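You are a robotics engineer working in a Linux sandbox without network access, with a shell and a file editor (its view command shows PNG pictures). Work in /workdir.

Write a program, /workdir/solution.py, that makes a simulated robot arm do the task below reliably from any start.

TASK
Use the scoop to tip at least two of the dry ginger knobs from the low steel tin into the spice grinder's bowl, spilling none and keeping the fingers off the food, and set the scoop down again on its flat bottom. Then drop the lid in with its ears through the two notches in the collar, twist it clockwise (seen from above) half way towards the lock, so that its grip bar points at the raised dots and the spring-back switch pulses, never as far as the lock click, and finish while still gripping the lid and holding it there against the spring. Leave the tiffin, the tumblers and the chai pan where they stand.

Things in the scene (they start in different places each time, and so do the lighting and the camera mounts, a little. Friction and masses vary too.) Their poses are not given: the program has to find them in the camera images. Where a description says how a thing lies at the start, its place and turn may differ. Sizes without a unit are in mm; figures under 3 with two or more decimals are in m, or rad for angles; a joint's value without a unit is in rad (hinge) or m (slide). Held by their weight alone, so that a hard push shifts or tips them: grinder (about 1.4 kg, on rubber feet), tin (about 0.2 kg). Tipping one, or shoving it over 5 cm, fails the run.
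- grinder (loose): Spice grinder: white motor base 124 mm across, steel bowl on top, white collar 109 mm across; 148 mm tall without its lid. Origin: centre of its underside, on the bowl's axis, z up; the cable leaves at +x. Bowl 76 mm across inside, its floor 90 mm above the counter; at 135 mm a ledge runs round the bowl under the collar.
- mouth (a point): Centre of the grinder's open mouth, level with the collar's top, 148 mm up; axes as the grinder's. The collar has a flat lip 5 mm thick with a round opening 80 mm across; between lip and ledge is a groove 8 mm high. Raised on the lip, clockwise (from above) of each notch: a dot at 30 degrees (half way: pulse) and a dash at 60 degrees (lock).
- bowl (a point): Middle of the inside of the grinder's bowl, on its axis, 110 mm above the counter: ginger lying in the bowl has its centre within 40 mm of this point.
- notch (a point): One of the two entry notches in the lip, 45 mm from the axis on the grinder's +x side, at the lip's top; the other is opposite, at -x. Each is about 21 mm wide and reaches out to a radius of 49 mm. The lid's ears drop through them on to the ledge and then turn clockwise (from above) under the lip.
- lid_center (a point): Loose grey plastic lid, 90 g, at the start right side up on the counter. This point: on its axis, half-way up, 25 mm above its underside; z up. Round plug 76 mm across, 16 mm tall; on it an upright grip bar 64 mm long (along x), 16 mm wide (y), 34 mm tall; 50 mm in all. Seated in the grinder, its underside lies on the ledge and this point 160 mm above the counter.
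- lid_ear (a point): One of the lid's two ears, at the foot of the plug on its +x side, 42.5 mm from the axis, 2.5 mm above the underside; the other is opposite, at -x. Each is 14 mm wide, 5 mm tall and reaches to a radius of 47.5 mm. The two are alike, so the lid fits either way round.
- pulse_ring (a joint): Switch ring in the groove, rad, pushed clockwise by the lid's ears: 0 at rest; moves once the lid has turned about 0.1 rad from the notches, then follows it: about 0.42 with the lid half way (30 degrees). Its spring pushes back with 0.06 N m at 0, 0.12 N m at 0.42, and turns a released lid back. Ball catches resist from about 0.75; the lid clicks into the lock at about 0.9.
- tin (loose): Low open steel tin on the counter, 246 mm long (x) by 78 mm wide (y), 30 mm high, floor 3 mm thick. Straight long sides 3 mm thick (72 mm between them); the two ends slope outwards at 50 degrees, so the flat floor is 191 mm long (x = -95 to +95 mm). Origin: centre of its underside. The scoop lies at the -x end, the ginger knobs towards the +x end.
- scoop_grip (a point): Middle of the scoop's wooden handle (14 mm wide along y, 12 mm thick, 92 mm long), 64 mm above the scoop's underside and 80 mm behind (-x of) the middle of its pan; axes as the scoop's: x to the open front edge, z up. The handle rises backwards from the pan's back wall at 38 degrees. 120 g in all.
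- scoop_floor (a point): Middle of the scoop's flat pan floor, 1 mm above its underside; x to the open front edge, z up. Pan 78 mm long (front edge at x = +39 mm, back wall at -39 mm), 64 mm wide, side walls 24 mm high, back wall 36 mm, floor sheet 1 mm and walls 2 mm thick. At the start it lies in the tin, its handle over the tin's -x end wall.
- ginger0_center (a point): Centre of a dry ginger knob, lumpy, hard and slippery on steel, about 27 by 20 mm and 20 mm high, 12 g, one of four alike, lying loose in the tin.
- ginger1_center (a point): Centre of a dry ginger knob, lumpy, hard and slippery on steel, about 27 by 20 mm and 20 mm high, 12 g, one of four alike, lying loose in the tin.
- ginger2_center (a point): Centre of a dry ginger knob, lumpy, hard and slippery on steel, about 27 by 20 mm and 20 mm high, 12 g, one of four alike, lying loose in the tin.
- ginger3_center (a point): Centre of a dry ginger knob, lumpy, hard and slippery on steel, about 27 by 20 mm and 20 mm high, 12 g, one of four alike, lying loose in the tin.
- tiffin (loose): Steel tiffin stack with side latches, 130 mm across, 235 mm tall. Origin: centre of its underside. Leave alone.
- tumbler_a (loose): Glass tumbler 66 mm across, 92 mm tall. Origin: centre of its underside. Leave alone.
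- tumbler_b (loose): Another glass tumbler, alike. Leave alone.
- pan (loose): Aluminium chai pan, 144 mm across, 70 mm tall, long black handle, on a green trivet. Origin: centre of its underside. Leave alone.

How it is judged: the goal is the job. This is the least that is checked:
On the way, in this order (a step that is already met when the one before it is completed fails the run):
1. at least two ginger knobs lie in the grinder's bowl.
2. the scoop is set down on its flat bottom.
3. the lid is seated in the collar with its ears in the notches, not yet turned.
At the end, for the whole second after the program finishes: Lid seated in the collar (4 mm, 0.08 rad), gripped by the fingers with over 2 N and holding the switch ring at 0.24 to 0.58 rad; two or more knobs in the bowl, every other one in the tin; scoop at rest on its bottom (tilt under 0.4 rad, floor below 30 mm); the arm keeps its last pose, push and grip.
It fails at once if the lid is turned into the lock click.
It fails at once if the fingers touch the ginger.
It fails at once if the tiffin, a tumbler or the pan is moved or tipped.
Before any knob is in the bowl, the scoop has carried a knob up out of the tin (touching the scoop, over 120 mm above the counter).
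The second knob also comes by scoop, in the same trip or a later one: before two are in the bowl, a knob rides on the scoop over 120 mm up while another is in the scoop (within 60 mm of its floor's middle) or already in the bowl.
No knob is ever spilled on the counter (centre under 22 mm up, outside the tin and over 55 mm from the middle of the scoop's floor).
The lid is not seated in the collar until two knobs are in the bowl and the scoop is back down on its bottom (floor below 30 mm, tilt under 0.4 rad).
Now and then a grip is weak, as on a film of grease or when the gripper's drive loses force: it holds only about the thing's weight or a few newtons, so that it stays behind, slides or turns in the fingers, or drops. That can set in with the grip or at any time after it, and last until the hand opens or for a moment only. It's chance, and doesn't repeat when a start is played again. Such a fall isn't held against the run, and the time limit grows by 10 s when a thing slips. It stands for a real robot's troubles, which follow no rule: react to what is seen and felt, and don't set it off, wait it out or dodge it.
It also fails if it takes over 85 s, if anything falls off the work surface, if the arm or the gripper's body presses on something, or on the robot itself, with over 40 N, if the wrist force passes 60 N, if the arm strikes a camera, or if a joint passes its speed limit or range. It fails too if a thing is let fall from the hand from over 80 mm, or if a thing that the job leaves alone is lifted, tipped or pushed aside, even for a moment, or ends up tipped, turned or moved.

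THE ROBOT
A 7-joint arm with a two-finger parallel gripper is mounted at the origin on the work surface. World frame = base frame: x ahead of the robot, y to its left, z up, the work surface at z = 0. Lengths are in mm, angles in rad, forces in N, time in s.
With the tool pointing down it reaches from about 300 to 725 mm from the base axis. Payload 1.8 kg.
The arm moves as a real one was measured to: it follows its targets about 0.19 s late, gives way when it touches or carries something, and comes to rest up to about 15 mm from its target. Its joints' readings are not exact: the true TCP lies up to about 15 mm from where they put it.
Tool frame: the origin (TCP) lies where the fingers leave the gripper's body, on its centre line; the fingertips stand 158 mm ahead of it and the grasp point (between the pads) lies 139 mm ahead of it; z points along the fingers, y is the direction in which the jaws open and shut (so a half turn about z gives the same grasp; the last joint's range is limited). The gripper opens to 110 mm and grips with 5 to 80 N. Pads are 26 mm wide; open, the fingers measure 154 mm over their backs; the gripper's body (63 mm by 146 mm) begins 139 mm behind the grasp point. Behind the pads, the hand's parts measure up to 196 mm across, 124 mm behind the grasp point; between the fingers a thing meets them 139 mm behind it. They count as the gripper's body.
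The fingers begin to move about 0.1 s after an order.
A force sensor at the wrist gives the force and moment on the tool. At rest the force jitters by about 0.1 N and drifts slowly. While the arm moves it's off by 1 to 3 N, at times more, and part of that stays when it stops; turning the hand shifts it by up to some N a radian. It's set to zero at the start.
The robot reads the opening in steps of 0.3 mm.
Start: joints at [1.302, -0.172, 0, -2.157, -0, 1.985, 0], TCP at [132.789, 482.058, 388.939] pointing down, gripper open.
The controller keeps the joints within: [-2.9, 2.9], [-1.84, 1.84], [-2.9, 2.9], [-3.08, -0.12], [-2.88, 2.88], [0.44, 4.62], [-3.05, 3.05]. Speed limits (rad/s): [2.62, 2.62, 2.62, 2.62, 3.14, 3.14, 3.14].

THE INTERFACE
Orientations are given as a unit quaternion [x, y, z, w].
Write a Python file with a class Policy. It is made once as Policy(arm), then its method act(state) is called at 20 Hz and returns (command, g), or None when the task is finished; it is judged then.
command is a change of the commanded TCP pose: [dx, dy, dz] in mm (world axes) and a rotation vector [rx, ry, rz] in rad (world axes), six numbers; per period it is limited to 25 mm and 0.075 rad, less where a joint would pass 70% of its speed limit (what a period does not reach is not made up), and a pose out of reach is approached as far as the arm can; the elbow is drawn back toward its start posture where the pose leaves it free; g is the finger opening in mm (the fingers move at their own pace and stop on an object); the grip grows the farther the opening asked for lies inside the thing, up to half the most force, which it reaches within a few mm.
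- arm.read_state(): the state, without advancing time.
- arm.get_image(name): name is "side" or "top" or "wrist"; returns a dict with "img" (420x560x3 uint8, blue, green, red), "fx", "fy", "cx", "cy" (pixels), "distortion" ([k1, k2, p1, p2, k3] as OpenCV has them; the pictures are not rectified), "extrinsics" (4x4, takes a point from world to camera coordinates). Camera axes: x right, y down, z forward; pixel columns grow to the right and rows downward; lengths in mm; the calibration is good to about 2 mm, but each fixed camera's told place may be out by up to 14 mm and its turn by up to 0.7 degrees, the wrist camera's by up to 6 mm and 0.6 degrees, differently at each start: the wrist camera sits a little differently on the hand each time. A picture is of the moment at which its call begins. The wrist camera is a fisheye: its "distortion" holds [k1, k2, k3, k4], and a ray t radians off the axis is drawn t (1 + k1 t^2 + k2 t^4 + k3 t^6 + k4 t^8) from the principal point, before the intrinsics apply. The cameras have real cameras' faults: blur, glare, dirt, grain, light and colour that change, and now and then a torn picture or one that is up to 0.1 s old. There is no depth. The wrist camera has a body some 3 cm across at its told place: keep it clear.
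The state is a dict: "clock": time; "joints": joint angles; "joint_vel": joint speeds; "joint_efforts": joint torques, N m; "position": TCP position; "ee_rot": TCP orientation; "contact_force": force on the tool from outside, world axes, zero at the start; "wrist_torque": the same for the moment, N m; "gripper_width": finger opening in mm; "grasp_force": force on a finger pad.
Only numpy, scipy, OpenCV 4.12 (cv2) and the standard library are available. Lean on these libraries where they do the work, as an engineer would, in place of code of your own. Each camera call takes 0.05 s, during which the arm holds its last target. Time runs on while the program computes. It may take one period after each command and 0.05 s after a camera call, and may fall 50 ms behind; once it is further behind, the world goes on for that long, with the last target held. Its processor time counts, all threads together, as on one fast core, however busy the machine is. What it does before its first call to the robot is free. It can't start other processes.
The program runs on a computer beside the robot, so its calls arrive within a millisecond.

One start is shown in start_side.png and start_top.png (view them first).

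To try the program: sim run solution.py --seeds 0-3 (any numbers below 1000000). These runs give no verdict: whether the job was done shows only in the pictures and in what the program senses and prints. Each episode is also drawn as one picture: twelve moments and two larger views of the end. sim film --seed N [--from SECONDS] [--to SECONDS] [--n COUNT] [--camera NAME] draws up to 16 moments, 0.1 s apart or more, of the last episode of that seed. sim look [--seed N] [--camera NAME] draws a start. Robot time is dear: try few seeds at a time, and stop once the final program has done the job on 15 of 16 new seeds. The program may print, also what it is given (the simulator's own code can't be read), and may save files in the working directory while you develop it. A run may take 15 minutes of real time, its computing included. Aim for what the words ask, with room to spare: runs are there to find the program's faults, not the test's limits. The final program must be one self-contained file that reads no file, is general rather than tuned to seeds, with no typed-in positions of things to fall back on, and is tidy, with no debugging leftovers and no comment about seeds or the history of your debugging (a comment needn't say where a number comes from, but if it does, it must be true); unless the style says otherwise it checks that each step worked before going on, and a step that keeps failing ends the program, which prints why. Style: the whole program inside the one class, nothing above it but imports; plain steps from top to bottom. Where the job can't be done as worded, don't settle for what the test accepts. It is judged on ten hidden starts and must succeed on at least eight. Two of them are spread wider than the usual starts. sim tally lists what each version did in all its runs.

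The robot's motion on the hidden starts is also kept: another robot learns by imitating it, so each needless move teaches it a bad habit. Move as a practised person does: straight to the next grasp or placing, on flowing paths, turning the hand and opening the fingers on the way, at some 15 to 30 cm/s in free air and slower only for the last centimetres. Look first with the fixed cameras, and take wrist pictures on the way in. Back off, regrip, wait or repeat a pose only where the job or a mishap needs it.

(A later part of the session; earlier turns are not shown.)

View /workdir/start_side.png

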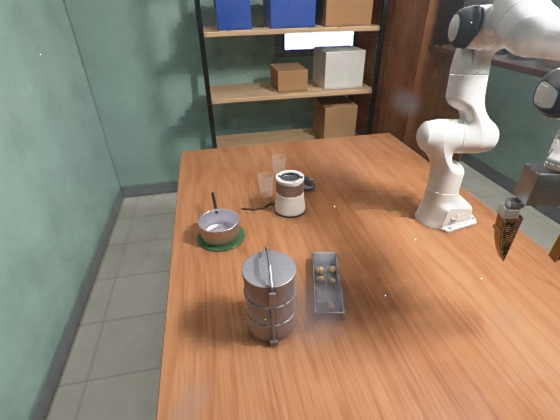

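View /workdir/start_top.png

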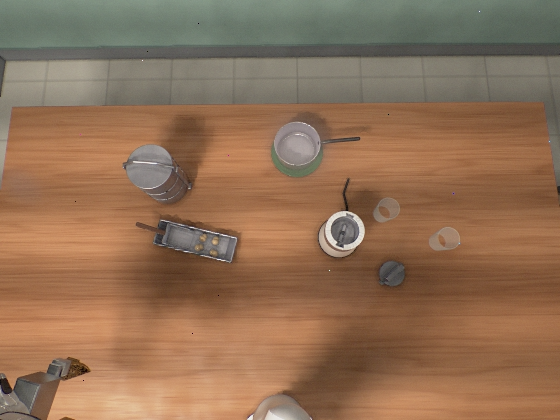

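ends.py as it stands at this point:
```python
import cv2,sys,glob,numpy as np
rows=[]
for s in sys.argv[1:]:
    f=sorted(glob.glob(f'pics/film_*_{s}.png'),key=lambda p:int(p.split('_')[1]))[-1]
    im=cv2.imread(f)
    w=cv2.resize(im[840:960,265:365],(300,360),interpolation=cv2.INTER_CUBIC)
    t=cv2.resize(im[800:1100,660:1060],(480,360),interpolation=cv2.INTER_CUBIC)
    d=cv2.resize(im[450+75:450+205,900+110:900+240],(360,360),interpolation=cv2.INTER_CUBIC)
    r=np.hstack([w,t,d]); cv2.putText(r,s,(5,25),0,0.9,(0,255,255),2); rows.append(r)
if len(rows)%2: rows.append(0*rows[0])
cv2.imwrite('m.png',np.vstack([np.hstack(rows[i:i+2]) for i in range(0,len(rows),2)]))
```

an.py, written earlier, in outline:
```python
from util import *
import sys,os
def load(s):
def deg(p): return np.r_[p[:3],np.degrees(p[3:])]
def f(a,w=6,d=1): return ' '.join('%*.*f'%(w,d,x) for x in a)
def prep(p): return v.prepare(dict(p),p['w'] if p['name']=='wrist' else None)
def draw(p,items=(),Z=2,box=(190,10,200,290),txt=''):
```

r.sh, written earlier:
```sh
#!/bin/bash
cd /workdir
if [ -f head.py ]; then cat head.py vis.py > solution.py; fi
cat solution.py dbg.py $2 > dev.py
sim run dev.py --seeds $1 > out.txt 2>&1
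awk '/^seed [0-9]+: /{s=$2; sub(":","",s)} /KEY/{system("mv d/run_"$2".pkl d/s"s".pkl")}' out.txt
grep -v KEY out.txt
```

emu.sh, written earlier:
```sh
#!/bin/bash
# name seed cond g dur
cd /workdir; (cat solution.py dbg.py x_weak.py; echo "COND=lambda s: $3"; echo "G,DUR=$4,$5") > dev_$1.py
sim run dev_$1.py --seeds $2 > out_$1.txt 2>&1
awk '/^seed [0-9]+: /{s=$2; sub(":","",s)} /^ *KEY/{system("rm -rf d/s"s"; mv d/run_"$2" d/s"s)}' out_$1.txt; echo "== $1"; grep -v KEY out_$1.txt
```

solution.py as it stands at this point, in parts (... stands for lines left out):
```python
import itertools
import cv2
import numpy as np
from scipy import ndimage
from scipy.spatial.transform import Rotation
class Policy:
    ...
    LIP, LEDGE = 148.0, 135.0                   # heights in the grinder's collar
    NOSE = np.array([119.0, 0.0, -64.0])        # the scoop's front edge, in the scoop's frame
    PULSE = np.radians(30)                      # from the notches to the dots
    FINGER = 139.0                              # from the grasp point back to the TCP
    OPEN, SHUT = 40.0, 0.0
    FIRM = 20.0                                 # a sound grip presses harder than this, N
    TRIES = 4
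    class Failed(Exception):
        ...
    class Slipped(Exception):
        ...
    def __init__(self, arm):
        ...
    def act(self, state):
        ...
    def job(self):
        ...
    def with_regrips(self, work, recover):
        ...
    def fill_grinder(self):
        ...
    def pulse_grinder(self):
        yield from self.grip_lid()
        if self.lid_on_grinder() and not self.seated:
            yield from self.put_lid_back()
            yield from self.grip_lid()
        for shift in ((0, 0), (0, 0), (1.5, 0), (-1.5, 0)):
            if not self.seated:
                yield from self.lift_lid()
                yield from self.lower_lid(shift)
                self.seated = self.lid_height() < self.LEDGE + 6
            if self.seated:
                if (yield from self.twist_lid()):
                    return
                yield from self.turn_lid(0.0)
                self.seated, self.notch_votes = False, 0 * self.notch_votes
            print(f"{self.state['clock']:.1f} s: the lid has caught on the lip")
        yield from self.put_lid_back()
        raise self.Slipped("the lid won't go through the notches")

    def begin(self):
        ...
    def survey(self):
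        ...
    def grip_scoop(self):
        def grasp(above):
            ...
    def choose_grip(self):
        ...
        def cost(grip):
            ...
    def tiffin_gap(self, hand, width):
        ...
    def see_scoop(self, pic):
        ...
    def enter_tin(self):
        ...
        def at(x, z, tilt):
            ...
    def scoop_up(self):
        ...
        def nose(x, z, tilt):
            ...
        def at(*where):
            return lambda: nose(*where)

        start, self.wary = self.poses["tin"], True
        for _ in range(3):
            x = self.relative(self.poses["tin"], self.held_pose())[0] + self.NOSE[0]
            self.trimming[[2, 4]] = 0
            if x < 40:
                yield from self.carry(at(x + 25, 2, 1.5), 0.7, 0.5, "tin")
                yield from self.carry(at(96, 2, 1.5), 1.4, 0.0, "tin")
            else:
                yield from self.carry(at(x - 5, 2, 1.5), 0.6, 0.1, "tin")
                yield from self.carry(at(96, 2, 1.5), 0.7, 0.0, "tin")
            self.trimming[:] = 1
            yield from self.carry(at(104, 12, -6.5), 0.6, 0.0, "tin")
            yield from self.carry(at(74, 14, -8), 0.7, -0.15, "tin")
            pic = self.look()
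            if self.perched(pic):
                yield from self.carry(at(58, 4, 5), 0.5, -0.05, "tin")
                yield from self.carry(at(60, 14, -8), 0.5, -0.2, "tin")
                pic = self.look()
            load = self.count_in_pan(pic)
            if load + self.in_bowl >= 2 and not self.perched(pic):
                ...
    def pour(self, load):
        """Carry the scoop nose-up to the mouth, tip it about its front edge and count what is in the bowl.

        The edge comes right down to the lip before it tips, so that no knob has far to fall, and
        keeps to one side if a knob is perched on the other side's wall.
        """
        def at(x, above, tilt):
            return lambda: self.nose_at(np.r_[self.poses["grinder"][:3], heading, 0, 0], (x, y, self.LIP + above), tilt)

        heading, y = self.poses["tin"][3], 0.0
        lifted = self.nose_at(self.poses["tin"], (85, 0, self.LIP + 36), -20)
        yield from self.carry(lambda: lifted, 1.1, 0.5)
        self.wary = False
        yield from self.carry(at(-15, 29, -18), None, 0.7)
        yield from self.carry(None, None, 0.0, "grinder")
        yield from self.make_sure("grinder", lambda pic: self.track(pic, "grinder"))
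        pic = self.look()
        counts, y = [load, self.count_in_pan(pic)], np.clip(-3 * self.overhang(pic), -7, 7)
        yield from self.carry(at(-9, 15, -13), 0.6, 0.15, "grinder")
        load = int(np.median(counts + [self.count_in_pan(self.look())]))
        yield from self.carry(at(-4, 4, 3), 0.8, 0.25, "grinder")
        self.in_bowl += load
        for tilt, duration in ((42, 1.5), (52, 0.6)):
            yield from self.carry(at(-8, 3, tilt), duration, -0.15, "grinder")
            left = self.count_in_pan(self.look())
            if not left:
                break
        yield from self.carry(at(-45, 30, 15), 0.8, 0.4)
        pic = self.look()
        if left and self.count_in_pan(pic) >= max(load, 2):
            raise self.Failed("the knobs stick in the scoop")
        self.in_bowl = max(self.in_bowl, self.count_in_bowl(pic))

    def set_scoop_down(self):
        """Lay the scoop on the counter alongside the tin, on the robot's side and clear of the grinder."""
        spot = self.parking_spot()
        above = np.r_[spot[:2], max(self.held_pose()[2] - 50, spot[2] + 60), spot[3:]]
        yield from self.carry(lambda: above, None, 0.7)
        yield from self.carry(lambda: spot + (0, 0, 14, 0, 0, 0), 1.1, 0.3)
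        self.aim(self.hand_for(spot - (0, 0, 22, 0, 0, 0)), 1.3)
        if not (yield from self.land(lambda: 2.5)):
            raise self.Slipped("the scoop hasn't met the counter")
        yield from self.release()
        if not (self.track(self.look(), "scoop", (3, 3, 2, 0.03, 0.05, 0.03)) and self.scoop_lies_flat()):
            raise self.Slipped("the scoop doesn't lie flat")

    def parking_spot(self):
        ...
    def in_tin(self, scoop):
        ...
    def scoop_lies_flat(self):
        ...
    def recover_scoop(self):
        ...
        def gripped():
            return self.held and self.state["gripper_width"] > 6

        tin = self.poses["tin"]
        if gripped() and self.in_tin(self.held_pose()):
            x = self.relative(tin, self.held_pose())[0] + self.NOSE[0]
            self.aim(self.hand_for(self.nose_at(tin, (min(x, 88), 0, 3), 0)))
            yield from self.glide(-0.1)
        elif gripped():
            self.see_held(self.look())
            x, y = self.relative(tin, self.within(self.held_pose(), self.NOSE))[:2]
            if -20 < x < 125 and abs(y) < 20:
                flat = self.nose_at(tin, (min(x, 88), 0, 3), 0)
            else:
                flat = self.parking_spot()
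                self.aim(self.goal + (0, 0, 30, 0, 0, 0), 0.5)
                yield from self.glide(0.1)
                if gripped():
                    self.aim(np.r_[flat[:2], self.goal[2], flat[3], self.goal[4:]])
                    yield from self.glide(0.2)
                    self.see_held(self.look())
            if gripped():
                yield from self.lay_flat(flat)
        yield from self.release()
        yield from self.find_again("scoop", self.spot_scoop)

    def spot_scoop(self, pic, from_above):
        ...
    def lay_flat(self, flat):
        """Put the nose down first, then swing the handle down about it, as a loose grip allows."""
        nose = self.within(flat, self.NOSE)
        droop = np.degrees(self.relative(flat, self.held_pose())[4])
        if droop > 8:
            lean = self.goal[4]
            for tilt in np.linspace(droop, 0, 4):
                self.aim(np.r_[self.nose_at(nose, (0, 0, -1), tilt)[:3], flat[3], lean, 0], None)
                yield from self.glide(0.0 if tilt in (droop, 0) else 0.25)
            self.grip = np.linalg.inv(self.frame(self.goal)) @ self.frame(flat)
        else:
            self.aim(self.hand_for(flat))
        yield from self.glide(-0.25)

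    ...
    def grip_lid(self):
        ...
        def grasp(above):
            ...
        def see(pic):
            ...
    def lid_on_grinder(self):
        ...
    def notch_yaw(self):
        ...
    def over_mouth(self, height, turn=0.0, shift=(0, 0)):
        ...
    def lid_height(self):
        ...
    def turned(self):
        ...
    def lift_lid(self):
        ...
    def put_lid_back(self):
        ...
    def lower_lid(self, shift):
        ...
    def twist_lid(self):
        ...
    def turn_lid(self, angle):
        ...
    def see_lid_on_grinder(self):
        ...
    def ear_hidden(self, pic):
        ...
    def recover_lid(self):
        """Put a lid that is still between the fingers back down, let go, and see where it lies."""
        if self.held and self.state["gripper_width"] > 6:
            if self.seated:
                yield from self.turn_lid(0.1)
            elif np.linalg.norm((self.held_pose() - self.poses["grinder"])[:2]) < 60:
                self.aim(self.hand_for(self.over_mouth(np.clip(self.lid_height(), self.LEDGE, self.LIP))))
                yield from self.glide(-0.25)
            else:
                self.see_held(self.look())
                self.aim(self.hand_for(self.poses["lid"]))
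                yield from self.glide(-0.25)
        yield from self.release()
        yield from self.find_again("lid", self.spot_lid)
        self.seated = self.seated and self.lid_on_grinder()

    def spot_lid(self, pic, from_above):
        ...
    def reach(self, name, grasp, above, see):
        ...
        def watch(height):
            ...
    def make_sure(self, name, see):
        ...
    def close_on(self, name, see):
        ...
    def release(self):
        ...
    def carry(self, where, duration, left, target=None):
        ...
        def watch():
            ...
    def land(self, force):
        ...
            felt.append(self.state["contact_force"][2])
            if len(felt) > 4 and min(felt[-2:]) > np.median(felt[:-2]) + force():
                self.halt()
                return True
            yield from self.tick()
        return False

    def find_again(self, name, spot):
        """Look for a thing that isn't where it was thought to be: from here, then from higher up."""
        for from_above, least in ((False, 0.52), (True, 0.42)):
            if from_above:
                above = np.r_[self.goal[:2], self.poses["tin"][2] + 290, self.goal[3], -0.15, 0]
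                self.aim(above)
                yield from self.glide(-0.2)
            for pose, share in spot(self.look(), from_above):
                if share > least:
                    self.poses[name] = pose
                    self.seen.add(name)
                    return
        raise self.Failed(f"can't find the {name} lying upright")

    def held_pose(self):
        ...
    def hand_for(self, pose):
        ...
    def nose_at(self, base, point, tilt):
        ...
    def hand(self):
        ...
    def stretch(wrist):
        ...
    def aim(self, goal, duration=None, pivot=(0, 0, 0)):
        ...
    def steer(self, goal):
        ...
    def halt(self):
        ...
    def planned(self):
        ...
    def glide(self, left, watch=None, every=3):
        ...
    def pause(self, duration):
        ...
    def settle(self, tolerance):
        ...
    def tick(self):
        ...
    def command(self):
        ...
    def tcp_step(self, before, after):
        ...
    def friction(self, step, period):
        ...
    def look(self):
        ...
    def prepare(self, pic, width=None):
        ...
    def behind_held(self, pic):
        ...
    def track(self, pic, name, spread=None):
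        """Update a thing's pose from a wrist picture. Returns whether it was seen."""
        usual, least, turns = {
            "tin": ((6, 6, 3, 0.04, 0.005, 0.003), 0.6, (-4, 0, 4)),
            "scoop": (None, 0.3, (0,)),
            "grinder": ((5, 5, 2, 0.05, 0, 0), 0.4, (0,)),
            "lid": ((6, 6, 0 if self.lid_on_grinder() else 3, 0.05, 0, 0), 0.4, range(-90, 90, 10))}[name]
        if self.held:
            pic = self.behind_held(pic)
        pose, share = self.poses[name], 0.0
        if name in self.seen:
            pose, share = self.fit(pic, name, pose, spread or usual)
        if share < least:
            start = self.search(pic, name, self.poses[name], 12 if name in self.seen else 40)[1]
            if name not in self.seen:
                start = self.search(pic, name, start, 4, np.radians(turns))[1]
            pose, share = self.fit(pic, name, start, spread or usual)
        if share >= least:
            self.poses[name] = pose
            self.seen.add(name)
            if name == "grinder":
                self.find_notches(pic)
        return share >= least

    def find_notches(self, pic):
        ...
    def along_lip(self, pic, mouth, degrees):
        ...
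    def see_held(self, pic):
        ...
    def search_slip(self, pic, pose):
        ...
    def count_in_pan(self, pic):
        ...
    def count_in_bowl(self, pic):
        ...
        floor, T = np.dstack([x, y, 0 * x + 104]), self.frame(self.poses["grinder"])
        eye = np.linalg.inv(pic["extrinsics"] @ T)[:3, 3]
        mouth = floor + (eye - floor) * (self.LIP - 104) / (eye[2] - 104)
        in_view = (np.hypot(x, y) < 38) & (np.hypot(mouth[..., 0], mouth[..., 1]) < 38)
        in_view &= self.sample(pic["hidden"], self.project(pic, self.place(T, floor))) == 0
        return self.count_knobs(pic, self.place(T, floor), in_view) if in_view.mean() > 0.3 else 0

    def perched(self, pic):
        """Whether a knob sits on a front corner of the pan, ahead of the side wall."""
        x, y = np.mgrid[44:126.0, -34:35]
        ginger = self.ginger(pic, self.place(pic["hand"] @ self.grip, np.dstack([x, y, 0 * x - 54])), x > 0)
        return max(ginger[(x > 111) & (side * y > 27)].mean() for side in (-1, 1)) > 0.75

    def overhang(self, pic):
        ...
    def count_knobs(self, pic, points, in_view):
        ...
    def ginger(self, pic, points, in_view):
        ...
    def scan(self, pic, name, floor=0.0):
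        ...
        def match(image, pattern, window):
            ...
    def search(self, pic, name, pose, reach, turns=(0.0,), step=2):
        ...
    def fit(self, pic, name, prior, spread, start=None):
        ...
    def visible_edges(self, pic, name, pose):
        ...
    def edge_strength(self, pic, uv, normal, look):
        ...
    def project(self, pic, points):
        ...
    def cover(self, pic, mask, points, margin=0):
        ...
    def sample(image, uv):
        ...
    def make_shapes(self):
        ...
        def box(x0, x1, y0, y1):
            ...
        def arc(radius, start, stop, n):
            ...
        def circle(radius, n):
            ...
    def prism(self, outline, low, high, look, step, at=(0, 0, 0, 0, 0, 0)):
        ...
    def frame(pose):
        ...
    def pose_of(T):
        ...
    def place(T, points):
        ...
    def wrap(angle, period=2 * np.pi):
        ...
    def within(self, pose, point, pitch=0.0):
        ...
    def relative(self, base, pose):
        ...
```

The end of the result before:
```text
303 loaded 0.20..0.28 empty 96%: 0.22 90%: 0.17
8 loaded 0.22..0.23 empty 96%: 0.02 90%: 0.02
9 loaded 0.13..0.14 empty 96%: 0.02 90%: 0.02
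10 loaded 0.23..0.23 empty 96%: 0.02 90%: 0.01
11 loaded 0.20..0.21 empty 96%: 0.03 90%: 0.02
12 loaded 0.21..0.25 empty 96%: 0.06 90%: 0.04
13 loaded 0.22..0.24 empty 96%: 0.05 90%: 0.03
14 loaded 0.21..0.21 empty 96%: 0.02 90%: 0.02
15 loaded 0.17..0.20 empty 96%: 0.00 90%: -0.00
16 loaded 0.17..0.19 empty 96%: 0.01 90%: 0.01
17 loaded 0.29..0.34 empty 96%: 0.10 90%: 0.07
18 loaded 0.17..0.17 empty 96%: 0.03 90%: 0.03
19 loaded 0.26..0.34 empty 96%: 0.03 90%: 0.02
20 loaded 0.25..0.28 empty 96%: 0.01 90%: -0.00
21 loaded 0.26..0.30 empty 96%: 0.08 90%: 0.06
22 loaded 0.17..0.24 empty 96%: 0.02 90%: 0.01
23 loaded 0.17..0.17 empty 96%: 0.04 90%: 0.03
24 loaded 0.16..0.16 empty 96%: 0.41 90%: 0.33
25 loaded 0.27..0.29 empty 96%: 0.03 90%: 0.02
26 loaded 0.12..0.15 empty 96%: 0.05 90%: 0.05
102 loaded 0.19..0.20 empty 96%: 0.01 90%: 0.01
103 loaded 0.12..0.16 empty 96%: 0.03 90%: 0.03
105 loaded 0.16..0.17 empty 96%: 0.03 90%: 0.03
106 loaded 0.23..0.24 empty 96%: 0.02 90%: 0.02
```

```bash
cd /workdir; python3 - <<'E'
s=open('solution.py').read()
def rep(a,b):
    global s
    assert s.count(a)==1,a
    s=s.replace(a,b)
rep('''        yield from self.carry(at(-45, 30, 15), 0.8, 0.4)
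        pic = self.look()
        if left and self.count_in_pan(pic) >= max(load, 2):
            raise self.Failed("the knobs stick in the scoop")
        self.in_bowl = max(self.in_bowl, self.count_in_bowl(pic))
''','''        if left:    # A tipped pan may only be mirroring the fingers, so it is seen again nose-up.
            yield from self.carry(at(-45, 30, -10), 1.3, 0.0)
        else:
            yield from self.carry(at(-45, 30, 15), 0.8, 0.4)
        pic = self.look()
        in_bowl = self.count_in_bowl(pic)
        if left and self.count_in_pan(pic) >= max(load, 2) > in_bowl:
            raise self.Failed("the knobs stick in the scoop")
        self.in_bowl = max(self.in_bowl, in_bowl)
''')
rep("if self.perched(pic):","if self.corner_cover(pic) > 0.75:")
rep("and not self.perched(pic):","and self.corner_cover(pic) < 0.93:")
rep('''    def perched(self, pic):
        """Whether a knob sits on a front corner of the pan, ahead of the side wall."""''','''    def corner_cover(self, pic):
        """How much of a front corner of the pan, ahead of the side wall, is covered with ginger."""''')
rep("for side in (-1, 1)) > 0.75","for side in (-1, 1))")
rep('''            self.aim(self.hand_for(self.nose_at(tin, (min(x, 88), 0, 3), 0)))
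            yield from self.glide(-0.1)
''','''            yield from self.put_down(self.nose_at(tin, (min(x, 88), 0, 3), 0))
''')
rep('''            self.grip = np.linalg.inv(self.frame(self.goal)) @ self.frame(flat)
        else:
            self.aim(self.hand_for(flat))
        yield from self.glide(-0.25)
''','''            self.grip = np.linalg.inv(self.frame(self.goal)) @ self.frame(flat)
            yield from self.glide(-0.25)
        else:
            yield from self.put_down(flat)
''')
rep('''                self.aim(self.hand_for(self.over_mouth(np.clip(self.lid_height(), self.LEDGE, self.LIP))))
                yield from self.glide(-0.25)
''','''                yield from self.put_down(self.over_mouth(np.clip(self.lid_height(), self.LEDGE, self.LIP)))
''')
rep('''                self.aim(self.hand_for(self.poses["lid"]))
                yield from self.glide(-0.25)
''','''                yield from self.put_down(self.poses["lid"])
''')
rep('''    def find_again(self, name, spot):
''','''    def put_down(self, pose):
        """Lower a slipping thing to a pose, but stop short if it leaves the fingers or presses hard."""
        self.aim(self.hand_for(pose))
        for order in self.glide(-0.25):
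            yield order
            if self.state["gripper_width"] < 6 or self.state["contact_force"][2] > 8:
                self.halt()
                return

    def find_again(self, name, spot):
''')
rep('''        yield from self.release()
        self.poses["lid"] = rest
''','''        yield from self.release()
        self.poses["lid"] = rest
        self.seen.discard("lid")    # one that hung askew has tumbled aside
''')
open('solution.py','w').write(s)
E
cat x_weak.py; grep -n "put_lid_back" solution.py; cat out_b.txt | head -3; history | tail -1; tail -3 dev_c.py dev_d.py
```

```text

B2 = Policy
class Policy(B2):
    t0=None; done=False
    def act(s,st):
        r=super().act(st)
        if r is None or s.done: return r
        if s.t0 is None and getattr(s,'held',None) and COND(s): s.t0=st['clock']; print('emulating at %.1f'%s.t0,s.phase)
        if s.t0 is not None:
            if r[1]>1 or st['clock']>s.t0+DUR: s.done=True
            else: return r[0],G
        return r
89:            yield from self.put_lid_back()
102:        yield from self.put_lid_back()
429:    def put_lid_back(self):
seed 206: ran (12.99 s, 0.49 s of it while the program computed)
  peaks (forces smoothed over 0.04 s; joint_speed as a share of its limit): {'wrist_N': 4.8, 'joint_speed': 0.41}
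  printed:
tail: option used in invalid context -- 3
```

```bash
cd /workdir; for n in a b c d; do tail -n2 dev_$n.py | grep "COND\|G,DUR"; done; 
(./emu.sh e 307 "s.held=='lid' and 'lift_lid' in s.phase" 17 3 > e1.txt) ; (./emu.sh f 301 "s.held=='lid' and 'land' in s.phase" 17 3 > e2.txt); ./r.sh 303; cat e1.txt e2.txt; sim tally | tail -3; python3 ends.py 307 301 303
```

View /workdir/m.png

```text
COND=lambda s: s.phase.startswith('twist') and s.turned()>.2
G,DUR=15.5,9
COND=lambda s: s.phase.startswith('set_scoop') and s.held_pose()[2]<95
G,DUR=30,0.4
seed 303: ran (32.09 s, 0.19 s of it while the program computed)
  peaks (forces smoothed over 0.04 s; joint_speed as a share of its limit): {'wrist_N': 18.49, 'joint_speed': 0.46}
  printed:
    22.1 s: the hand has met something on its way to the lid
    Done: 2 knobs in the bowl, lid held at 29 degrees.
seed 303 drawn, picture: /workdir/pics/film_105_303.png
1 run
== e
seed 307: ran (31.68 s, 0.48 s of it while the program computed)
  peaks (forces smoothed over 0.04 s; joint_speed as a share of its limit): {'wrist_N': 7.64, 'joint_speed': 0.41}
  printed:
    emulating at 21.4 lift_lid
    21.9 s: the grip on the lid has gone weak
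    Done: 3 knobs in the bowl, lid held at 29 degrees.
seed 307 drawn, picture: /workdir/pics/film_103_307.png
1 run
== f
seed 301: ran (43.61 s, 0.46 s of it while the program computed)
  peaks (forces smoothed over 0.04 s; joint_speed as a share of its limit): {'wrist_N': 6.91, 'joint_speed': 0.44}
  printed:
    emulating at 27.7 lower_lid/land
    28.8 s: the lid has slid in the fingers
    Done: 3 knobs in the bowl, lid held at 29 degrees.
seed 301 drawn, picture: /workdir/pics/film_104_301.png
1 run
version 31, dev_f.py: 1 runs, on seeds 301; peak wrist force 7 N, highest fall 25 mm, largest shift of a thing to be left alone 0 mm
version 32, dev.py: 1 runs, on seeds 303; peak wrist force 18 N, highest fall 45 mm, largest shift of a thing to be left alone 0 mm
The program as it stands hasn't run.
```

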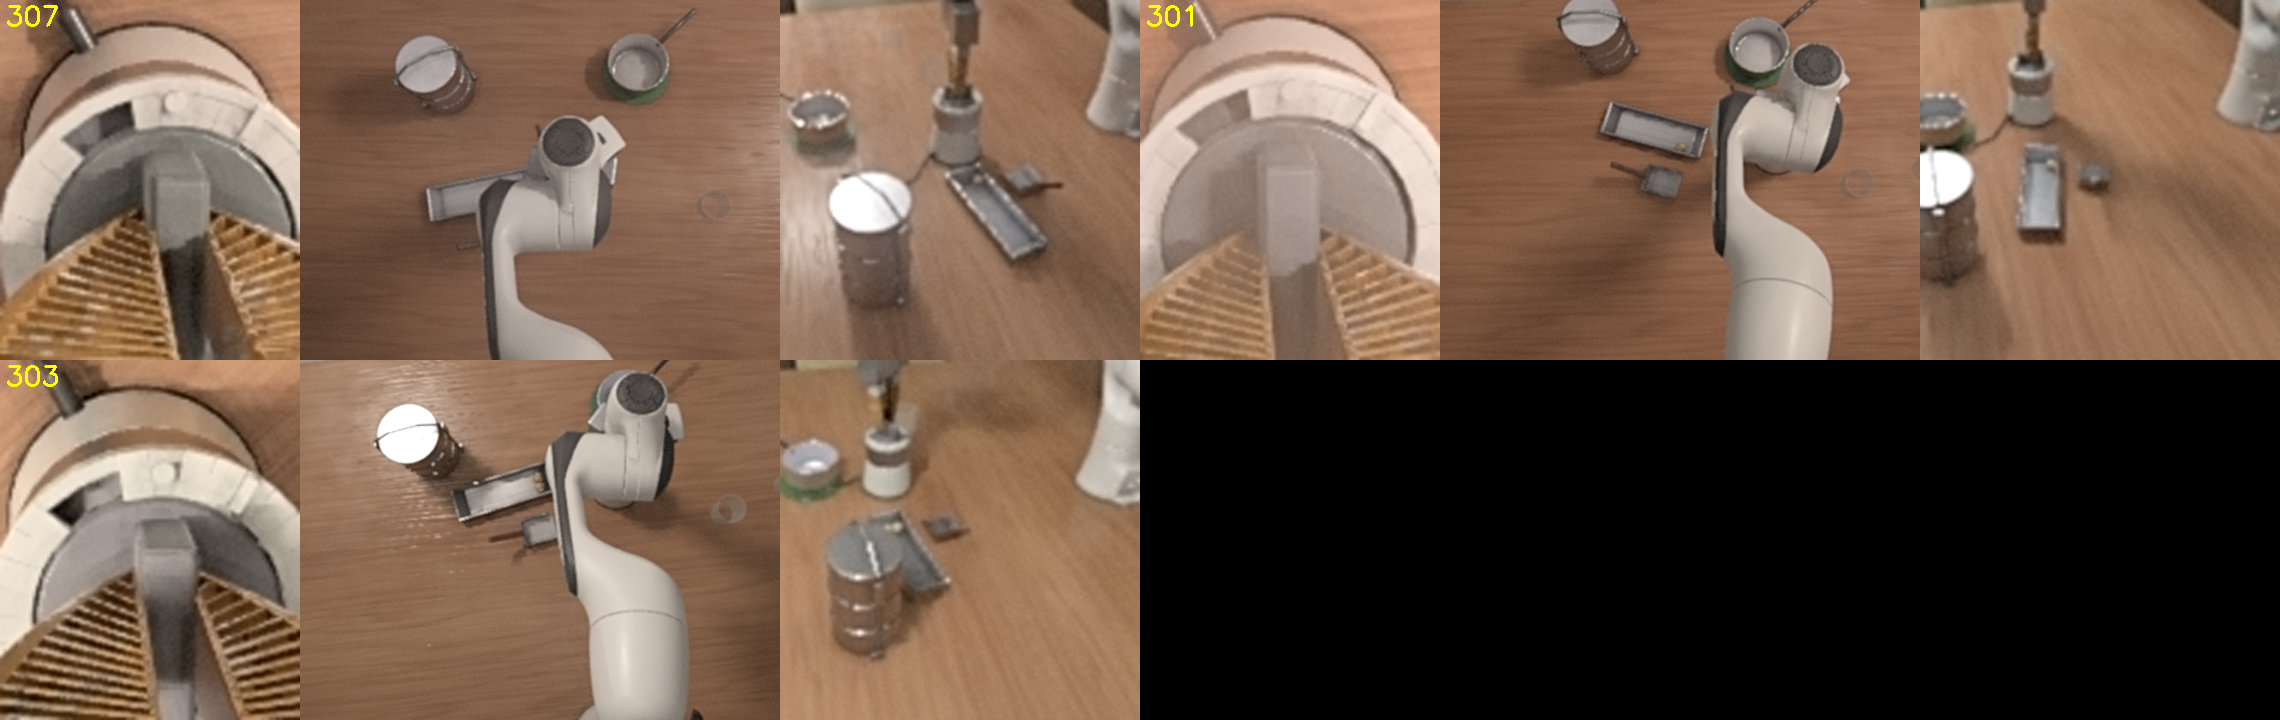

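```bash
cd /workdir; python3 an.py fits 303 18 25 | head -40; python3 an.py log 303 20.5 23.5 | head -40; python3 - <<'E'
from an import *
L,P,F=load(303)
p=[q for q in P if q['clock']>24][0]
for k,x in p['poses'].items(): print(k,f(deg(x)))
E
sim film --seed 303 --from 19.5 --to 25.5 --n 16 --camera wrist
```

```text
70 19.64 grip_lid/reach         lid        575.6  -244.4     3.4    30.0     0.0    -0.0  0.81  |  -1.1  -0.3  -0.1  -0.0   0.0
71 19.84 grip_lid/reach         lid        575.7  -242.0     6.2    28.9     0.0    -0.0  0.52  |   0.1   2.3   2.8  -1.1   0.0
72 20.04 grip_lid/reach         lid        576.7  -240.4     6.3    27.9     0.0    -0.0  0.55  |   1.0   1.6   0.1  -1.0   0.0
73 20.24 grip_lid/reach         lid        577.0  -239.7     4.9    28.0     0.0    -0.0  0.58  |   0.3   0.6  -1.4   0.0   0.0
74 20.44 grip_lid/reach         lid        577.5  -239.0     4.2    28.0     0.0    -0.0  0.59  |   0.5   0.8  -0.6   0.0   0.0
75 20.64 grip_lid/reach         lid        578.1  -238.1     4.1    28.6     0.0    -0.0  0.59  |   0.5   0.9  -0.2   0.7   0.0
76 20.84 grip_lid/reach         lid        578.4  -236.9     2.9    27.6     0.0    -0.0  0.61  |   0.4   1.1  -1.2  -1.0   0.0
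77 21.04 grip_lid/reach         lid        581.2  -238.7    -0.7    26.8     0.0    -0.0  0.59  |   2.7  -1.7  -3.5  -0.9   0.0
78 21.24 grip_lid/reach         lid        579.0  -236.0    -0.7    27.5     0.0    -0.0  0.27  |  -2.2   2.7  -0.1   0.8   0.0
78 21.24 grip_lid/reach         lid        577.8  -233.5     0.4    27.8     0.0    -0.0  0.57  |  -0.7  -0.2   1.0   1.0   0.0
79 22.44 recover_lid/release/pause lid        580.2  -231.5     0.5   -41.4    -0.0    -0.0  0.84  |   0.6   1.0   6.3   0.8  -0.0
80 23.29 grip_lid/reach         lid        579.1  -233.1    -0.4   -41.6     0.0    -0.0  0.84  |  -1.1  -1.6  -0.9  -0.2   0.0
81 23.49 grip_lid/reach         lid        578.2  -233.7    -1.4   -41.3     0.0    -0.0  0.85  |  -0.9  -0.6  -1.1   0.3  -0.0
82 23.69 grip_lid/reach         lid        577.9  -234.6    -0.6   -41.4     0.0    -0.0  0.90  |  -0.3  -0.9   0.9  -0.0  -0.0
83 23.89 grip_lid/reach         lid        577.6  -235.2    -0.2   -41.4    -0.0    -0.0  0.81  |  -0.3  -0.5   0.4  -0.0  -0.0
84 24.09 grip_lid/reach         lid        577.1  -235.4    -0.0   -41.5    -0.0    -0.0  0.75  |  -0.4  -0.2   0.2  -0.1  -0.0
85 24.29 grip_lid/reach         lid        576.7  -235.1     0.1   -41.5    -0.0    -0.0  0.79  |  -0.5   0.3   0.1  -0.1   0.0
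86 24.49 grip_lid/reach         lid        576.8  -234.8     0.7   -41.3    -0.0    -0.0  0.72  |   0.1   0.3   0.6   0.2  -0.0
87 24.69 grip_lid/reach         lid        576.5  -233.9     0.5   -41.4    -0.0    -0.0  0.71  |  -0.3   0.9  -0.1  -0.1  -0.0
88 24.89 grip_lid/reach         lid        576.2  -232.9     0.7   -41.3    -0.0    -0.0  0.68  |  -0.2   1.0   0.1   0.2  -0.0
20.54 grip_lid/reach      559.9 -183.3  193.6  -17.0    4.1    0.9 |e 14.1 -50.5 -3.8 44.0 -3.8 -0.9 |t -0.6  1.2  6.5 -1.5 |F -2.2  0.1  0.8 -0.10 -0.18  0.04 |40.0 0.0
20.79 grip_lid/reach      564.1 -204.2  189.3   -1.7    2.5    1.5 |e 11.7 -33.5 -19.8 29.6 -2.5 -1.5 |t -0.0  1.0  5.2 -1.6 |F -3.5 -1.3  0.7 -0.08 -0.05 -0.00 |40.0 0.0
21.04 grip_lid/reach      572.9 -226.3  166.4   13.9    0.4    1.1 |e  3.3 -10.6 -30.9 14.2 -0.4 -1.1 |t  0.2  0.7  4.1 -1.6 |F -1.0  0.3  2.0 -0.06  0.02 -0.01 |40.0 0.0
21.34 grip_lid/reach      575.5 -241.4   88.0   26.0   -0.5    0.6 |e  1.7  5.7  1.9  2.0  0.5 -0.6 |t  0.2  1.3  4.0 -1.5 |F -2.3 -1.0 -1.4 -0.19  0.07 -0.00 |40.0 0.0
21.54 grip_lid/reach      577.5 -240.4   70.3   26.5   -0.4    0.6 |e  0.3  5.7 -4.2  1.1  0.4 -0.6 |t  0.3  2.2  4.1 -1.5 |F -3.4 -1.6  9.5 -0.06  1.06  0.08 |40.3 11.7
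21.74 grip_lid/reach      579.5 -237.9   74.7   26.8   -0.6    0.4 |e -1.9  4.5 -3.9  0.7  0.6 -0.4 |t  0.1  3.7  2.6 -1.3 |F -0.9 -1.3 -1.0 -0.20 -0.06 -0.01 |40.0 0.1
21.94 grip_lid/reach      579.7 -231.2  105.5   27.4   -0.3    0.9 |e -2.5 -1.4 10.7  0.2  0.3 -0.9 |t -0.0  3.7  3.0 -1.3 |F -1.5 -0.8 -2.9 -0.02  0.03  0.00 |40.0 0.0
22.14 recover_lid/releas  581.8 -231.3  168.7   27.7   -0.7    0.3 |e -5.1 -0.3 -1.7  0.0  0.7 -0.3 |t -0.5  3.6  3.0 -1.2 |F -2.0 -0.4  2.1 -0.05 -0.01 -0.00 |40.0 0.0
22.34 recover_lid/releas  579.4 -230.5  197.8   27.7   -0.9   -0.1 |e -2.8 -0.7 -9.2  0.0  0.9  0.1 |t -1.0  3.5  1.6 -1.0 |F -1.5 -0.3  2.1 -0.02  0.08  0.00 |40.0 0.0
22.59 grip_lid/reach      576.5 -230.2  190.0   27.8   -0.2    0.5 |e  0.1 -1.0 -0.0 -0.1  0.2 -0.5 |t -1.1  2.9  1.2 -1.0 |F -0.9 -0.2  0.0 -0.07  0.02  0.00 |40.0 0.0
22.79 grip_lid/reach      576.1 -230.0  187.8   25.4   -0.1    0.6 |e  0.7 -1.2  2.3  0.1  0.1 -0.6 |t -0.9  2.5  1.9 -0.9 |F -1.0 -0.8 -0.4 -0.06  0.01 -0.00 |40.0 0.0
22.99 grip_lid/reach      576.1 -229.9  187.8   18.8    0.0    0.6 |e  1.1 -1.2  2.6  0.2 -0.0 -0.6 |t -0.8  2.3  2.3 -0.9 |F -1.9 -1.1  0.1 -0.05  0.04  0.01 |40.0 0.0
23.19 grip_lid/reach      576.8 -229.3  188.3    8.9    0.2    0.4 |e  1.2 -1.5  2.6  0.1 -0.2 -0.4 |t -0.7  2.1  2.6 -1.0 |F -2.0 -1.0  0.6 -0.03  0.01  0.01 |40.0 0.0
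23.44 grip_lid/reach      578.2 -229.0  190.0   -5.5    0.2    0.1 |e  0.9 -1.4  1.5 -0.6 -0.2 -0.1 |t -0.6  2.1  2.6 -1.0 |F -2.0 -0.3  0.7 -0.01 -0.02  0.02 |40.0 0.0
tin  589.5  169.8    5.5  280.7   -0.7    0.1
scoop  471.5  178.0   62.6  -79.8   -1.0   -0.2
grinder  574.6 -100.4   -5.8  -13.8    0.0   -0.0
lid  577.6 -235.2   -0.2  -41.4   -0.0   -0.0
tiffin  702.9  339.5    3.6    0.0    0.0    0.0
picture: /workdir/pics/part_13_303.png
```

```bash
cd /workdir; cat > t36.py <<'E'
from an import *
import time
for s in (303,301,307,8,9,10,11,12,13,14,15,16,17,18,19,20,21,22,23,24,25,26,102,103,105,106):
    L,P,F=load(s);o=[]
    for i,n,pr,q,sh in F:
        if n!='lid' or not P[i]['phase'].startswith('grip_lid/reach') : continue
        pic=prep(P[i]);t=time.time()
        st=v.search(pic,'lid',q,4,np.radians(range(-90,90,10)))[1]
        a,b=v.fit(pic,'lid',st,(6,6,3,.05,0,0));t=time.time()-t
        d=np.degrees(v.wrap(a[3]-q[3],np.pi))
        o.append('%.2f'%sh+('(%+.0f:%.2f)'%(d,b) if abs(d)>12 else ''))
    print(s,*o,'%.3f'%t)
E
python3 t36.py; python3 an.py fits 303 0 19.7 | grep lid
```

```text
303 0.81 0.52(-74:0.74) 0.55(-71:0.72) 0.58(-72:0.80) 0.59(-72:0.80) 0.59(-73:0.81) 0.61(-72:0.81) 0.59(-69:0.84) 0.27(-71:0.82) 0.57(-72:0.83) 0.84 0.85 0.90 0.81 0.75 0.79 0.72 0.71 0.68 0.056
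301 0.77 0.78 0.71 0.72 0.70 0.69 0.69 0.73 0.72 0.76 0.77 0.76 0.82 0.87 0.86 0.84 0.82 0.85 0.88 0.059
307 0.73 0.79 0.75 0.76 0.69 0.72 0.67 0.65 0.69 0.71 0.70 0.055
8 0.78 0.80 0.81 0.77 0.79 0.79 0.76 0.75 0.69 0.063
9 0.61 0.65 0.69 0.68 0.78 0.81 0.79 0.74 0.69 0.062
10 0.62 0.72 0.83 0.76 0.77 0.82 0.82 0.70 0.81 0.061
11 0.63 0.70 0.73 0.75 0.73 0.78 0.75 0.77 0.74 0.061
12 0.54 0.70 0.79 0.79 0.84 0.90 0.77 0.68 0.64 0.061
13 0.73 0.77 0.61 0.72 0.79 0.82 0.83 0.72 0.63 0.062
14 0.78 0.75 0.74 0.74 0.71 0.76 0.81 0.70 0.72 0.059
15 0.81 0.82 0.80 0.77 0.84 0.85 0.76 0.69 0.69 0.058
16 0.80 0.80 0.69 0.74 0.69 0.79 0.76 0.70 0.66 0.060
17 0.64 0.67 0.65 0.69 0.74 0.78 0.75 0.74 0.68 0.061
18 0.72 0.82 0.75 0.42 0.78 0.79 0.77 0.73 0.72 0.062
19 0.64 0.78 0.77 0.76 0.83 0.80 0.79 0.74 0.79 0.064
20 0.66 0.65 0.74 0.79 0.79 0.88 0.86 0.83 0.87 0.063
21 0.82 0.75 0.74 0.76 0.56 0.67 0.77 0.75 0.77 0.060
22 0.66 0.70 0.71 0.73 0.89 0.91 0.89 0.85 0.77 0.060
23 0.69 0.74 0.83 0.80 0.80 0.84 0.83 0.75 0.76 0.64 0.058
24 0.74 0.70 0.70 0.67 0.67 0.60 0.57 0.52 0.52 0.059
25 0.67 0.80 0.81 0.86 0.69 0.68 0.68 0.61 0.71 0.062
26 0.68 0.80 0.71 0.79 0.80 0.89 0.83 0.83 0.74 0.79 0.080
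102 0.64 0.79 0.79 0.78 0.80 0.86 0.82 0.72 0.76 0.78 0.80 0.058
103 0.75 0.77 0.81 0.81 0.78 0.86 0.81 0.87 0.81 0.059
105 0.73 0.81 0.77 0.69 0.75 0.79 0.72 0.75 0.65 0.53 0.52 0.66 0.70 0.060
106 0.66 0.76 0.72 0.65 0.78 0.78 0.79 0.73 0.74 0.060
70 19.64 grip_lid/reach         lid        575.6  -244.4     3.4    30.0     0.0    -0.0  0.81  |  -1.1  -0.3  -0.1  -0.0   0.0
```

```bash
cd /workdir; python3 - <<'E'
s=open('solution.py').read()
a='''            pose, share = self.fit(pic, name, start, spread or usual)
        if share >= least:
'''
b='''            pose, share = self.fit(pic, name, start, spread or usual)
        if name == "lid" and share < 0.63 and self.opening == self.OPEN:    # its round plug fits at any yaw
            turned = self.fit(pic, name, self.search(pic, name, pose, 4, np.radians(turns))[1], usual)
            if turned[1] > share + 0.1:
                pose, share = turned
        if share >= least:
'''
assert s.count(a)==1
open('solution.py','w').write(s.replace(a,b))
E
awk 'length>120' solution.py | wc -l; cp solution.py sol_v4.py; sim run solution.py --seeds 400-407 | grep -v drawn; sim tally | tail -1; python3 ends.py 400 401 402 403 404 405 406 407
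```

View /workdir/m.png

```text
0
seed 400: ran (33.13 s, 0.53 s of it while the program computed)
  peaks (forces smoothed over 0.04 s; joint_speed as a share of its limit): {'wrist_N': 5.94, 'joint_speed': 0.5}
  printed:
    Done: 2 knobs in the bowl, lid held at 29 degrees.
seed 401: ran (29.0 s, 0.45 s of it while the program computed)
  peaks (forces smoothed over 0.04 s; joint_speed as a share of its limit): {'wrist_N': 6.53, 'joint_speed': 0.51}
  printed:
    Done: 4 knobs in the bowl, lid held at 29 degrees.
seed 402: ran (29.08 s, 0.53 s of it while the program computed)
  peaks (forces smoothed over 0.04 s; joint_speed as a share of its limit): {'wrist_N': 7.73, 'joint_speed': 0.64}
  printed:
    Done: 3 knobs in the bowl, lid held at 28 degrees.
seed 403: ran (30.62 s, 0.53 s of it while the program computed)
  peaks (forces smoothed over 0.04 s; joint_speed as a share of its limit): {'wrist_N': 7.3, 'joint_speed': 0.41}
  printed:
    Done: 4 knobs in the bowl, lid held at 30 degrees.
seed 404: ran (31.28 s, 0.48 s of it while the program computed)
  peaks (forces smoothed over 0.04 s; joint_speed as a share of its limit): {'wrist_N': 8.03, 'joint_speed': 0.42}
  printed:
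    Done: 2 knobs in the bowl, lid held at 29 degrees.
seed 405: ran (32.3 s, 0.5 s of it while the program computed)
  peaks (forces smoothed over 0.04 s; joint_speed as a share of its limit): {'wrist_N': 7.19, 'joint_speed': 0.4}
  printed:
    Done: 4 knobs in the bowl, lid held at 29 degrees.
seed 406: ran (28.11 s, 0.51 s of it while the program computed)
  peaks (forces smoothed over 0.04 s; joint_speed as a share of its limit): {'wrist_N': 8.59, 'joint_speed': 0.5}
  printed:
    Done: 3 knobs in the bowl, lid held at 29 degrees.
seed 407: ran (29.32 s, 0.47 s of it while the program computed)
  peaks (forces smoothed over 0.04 s; joint_speed as a share of its limit): {'wrist_N': 8.23, 'joint_speed': 0.47}
  printed:
    Done: 4 knobs in the bowl, lid held at 29 degrees.
8 run
version 33, solution.py as it stands: 8 runs, on seeds 400-407; peak wrist force 9 N, highest fall 73 mm, largest shift of a thing to be left alone 0 mm
```

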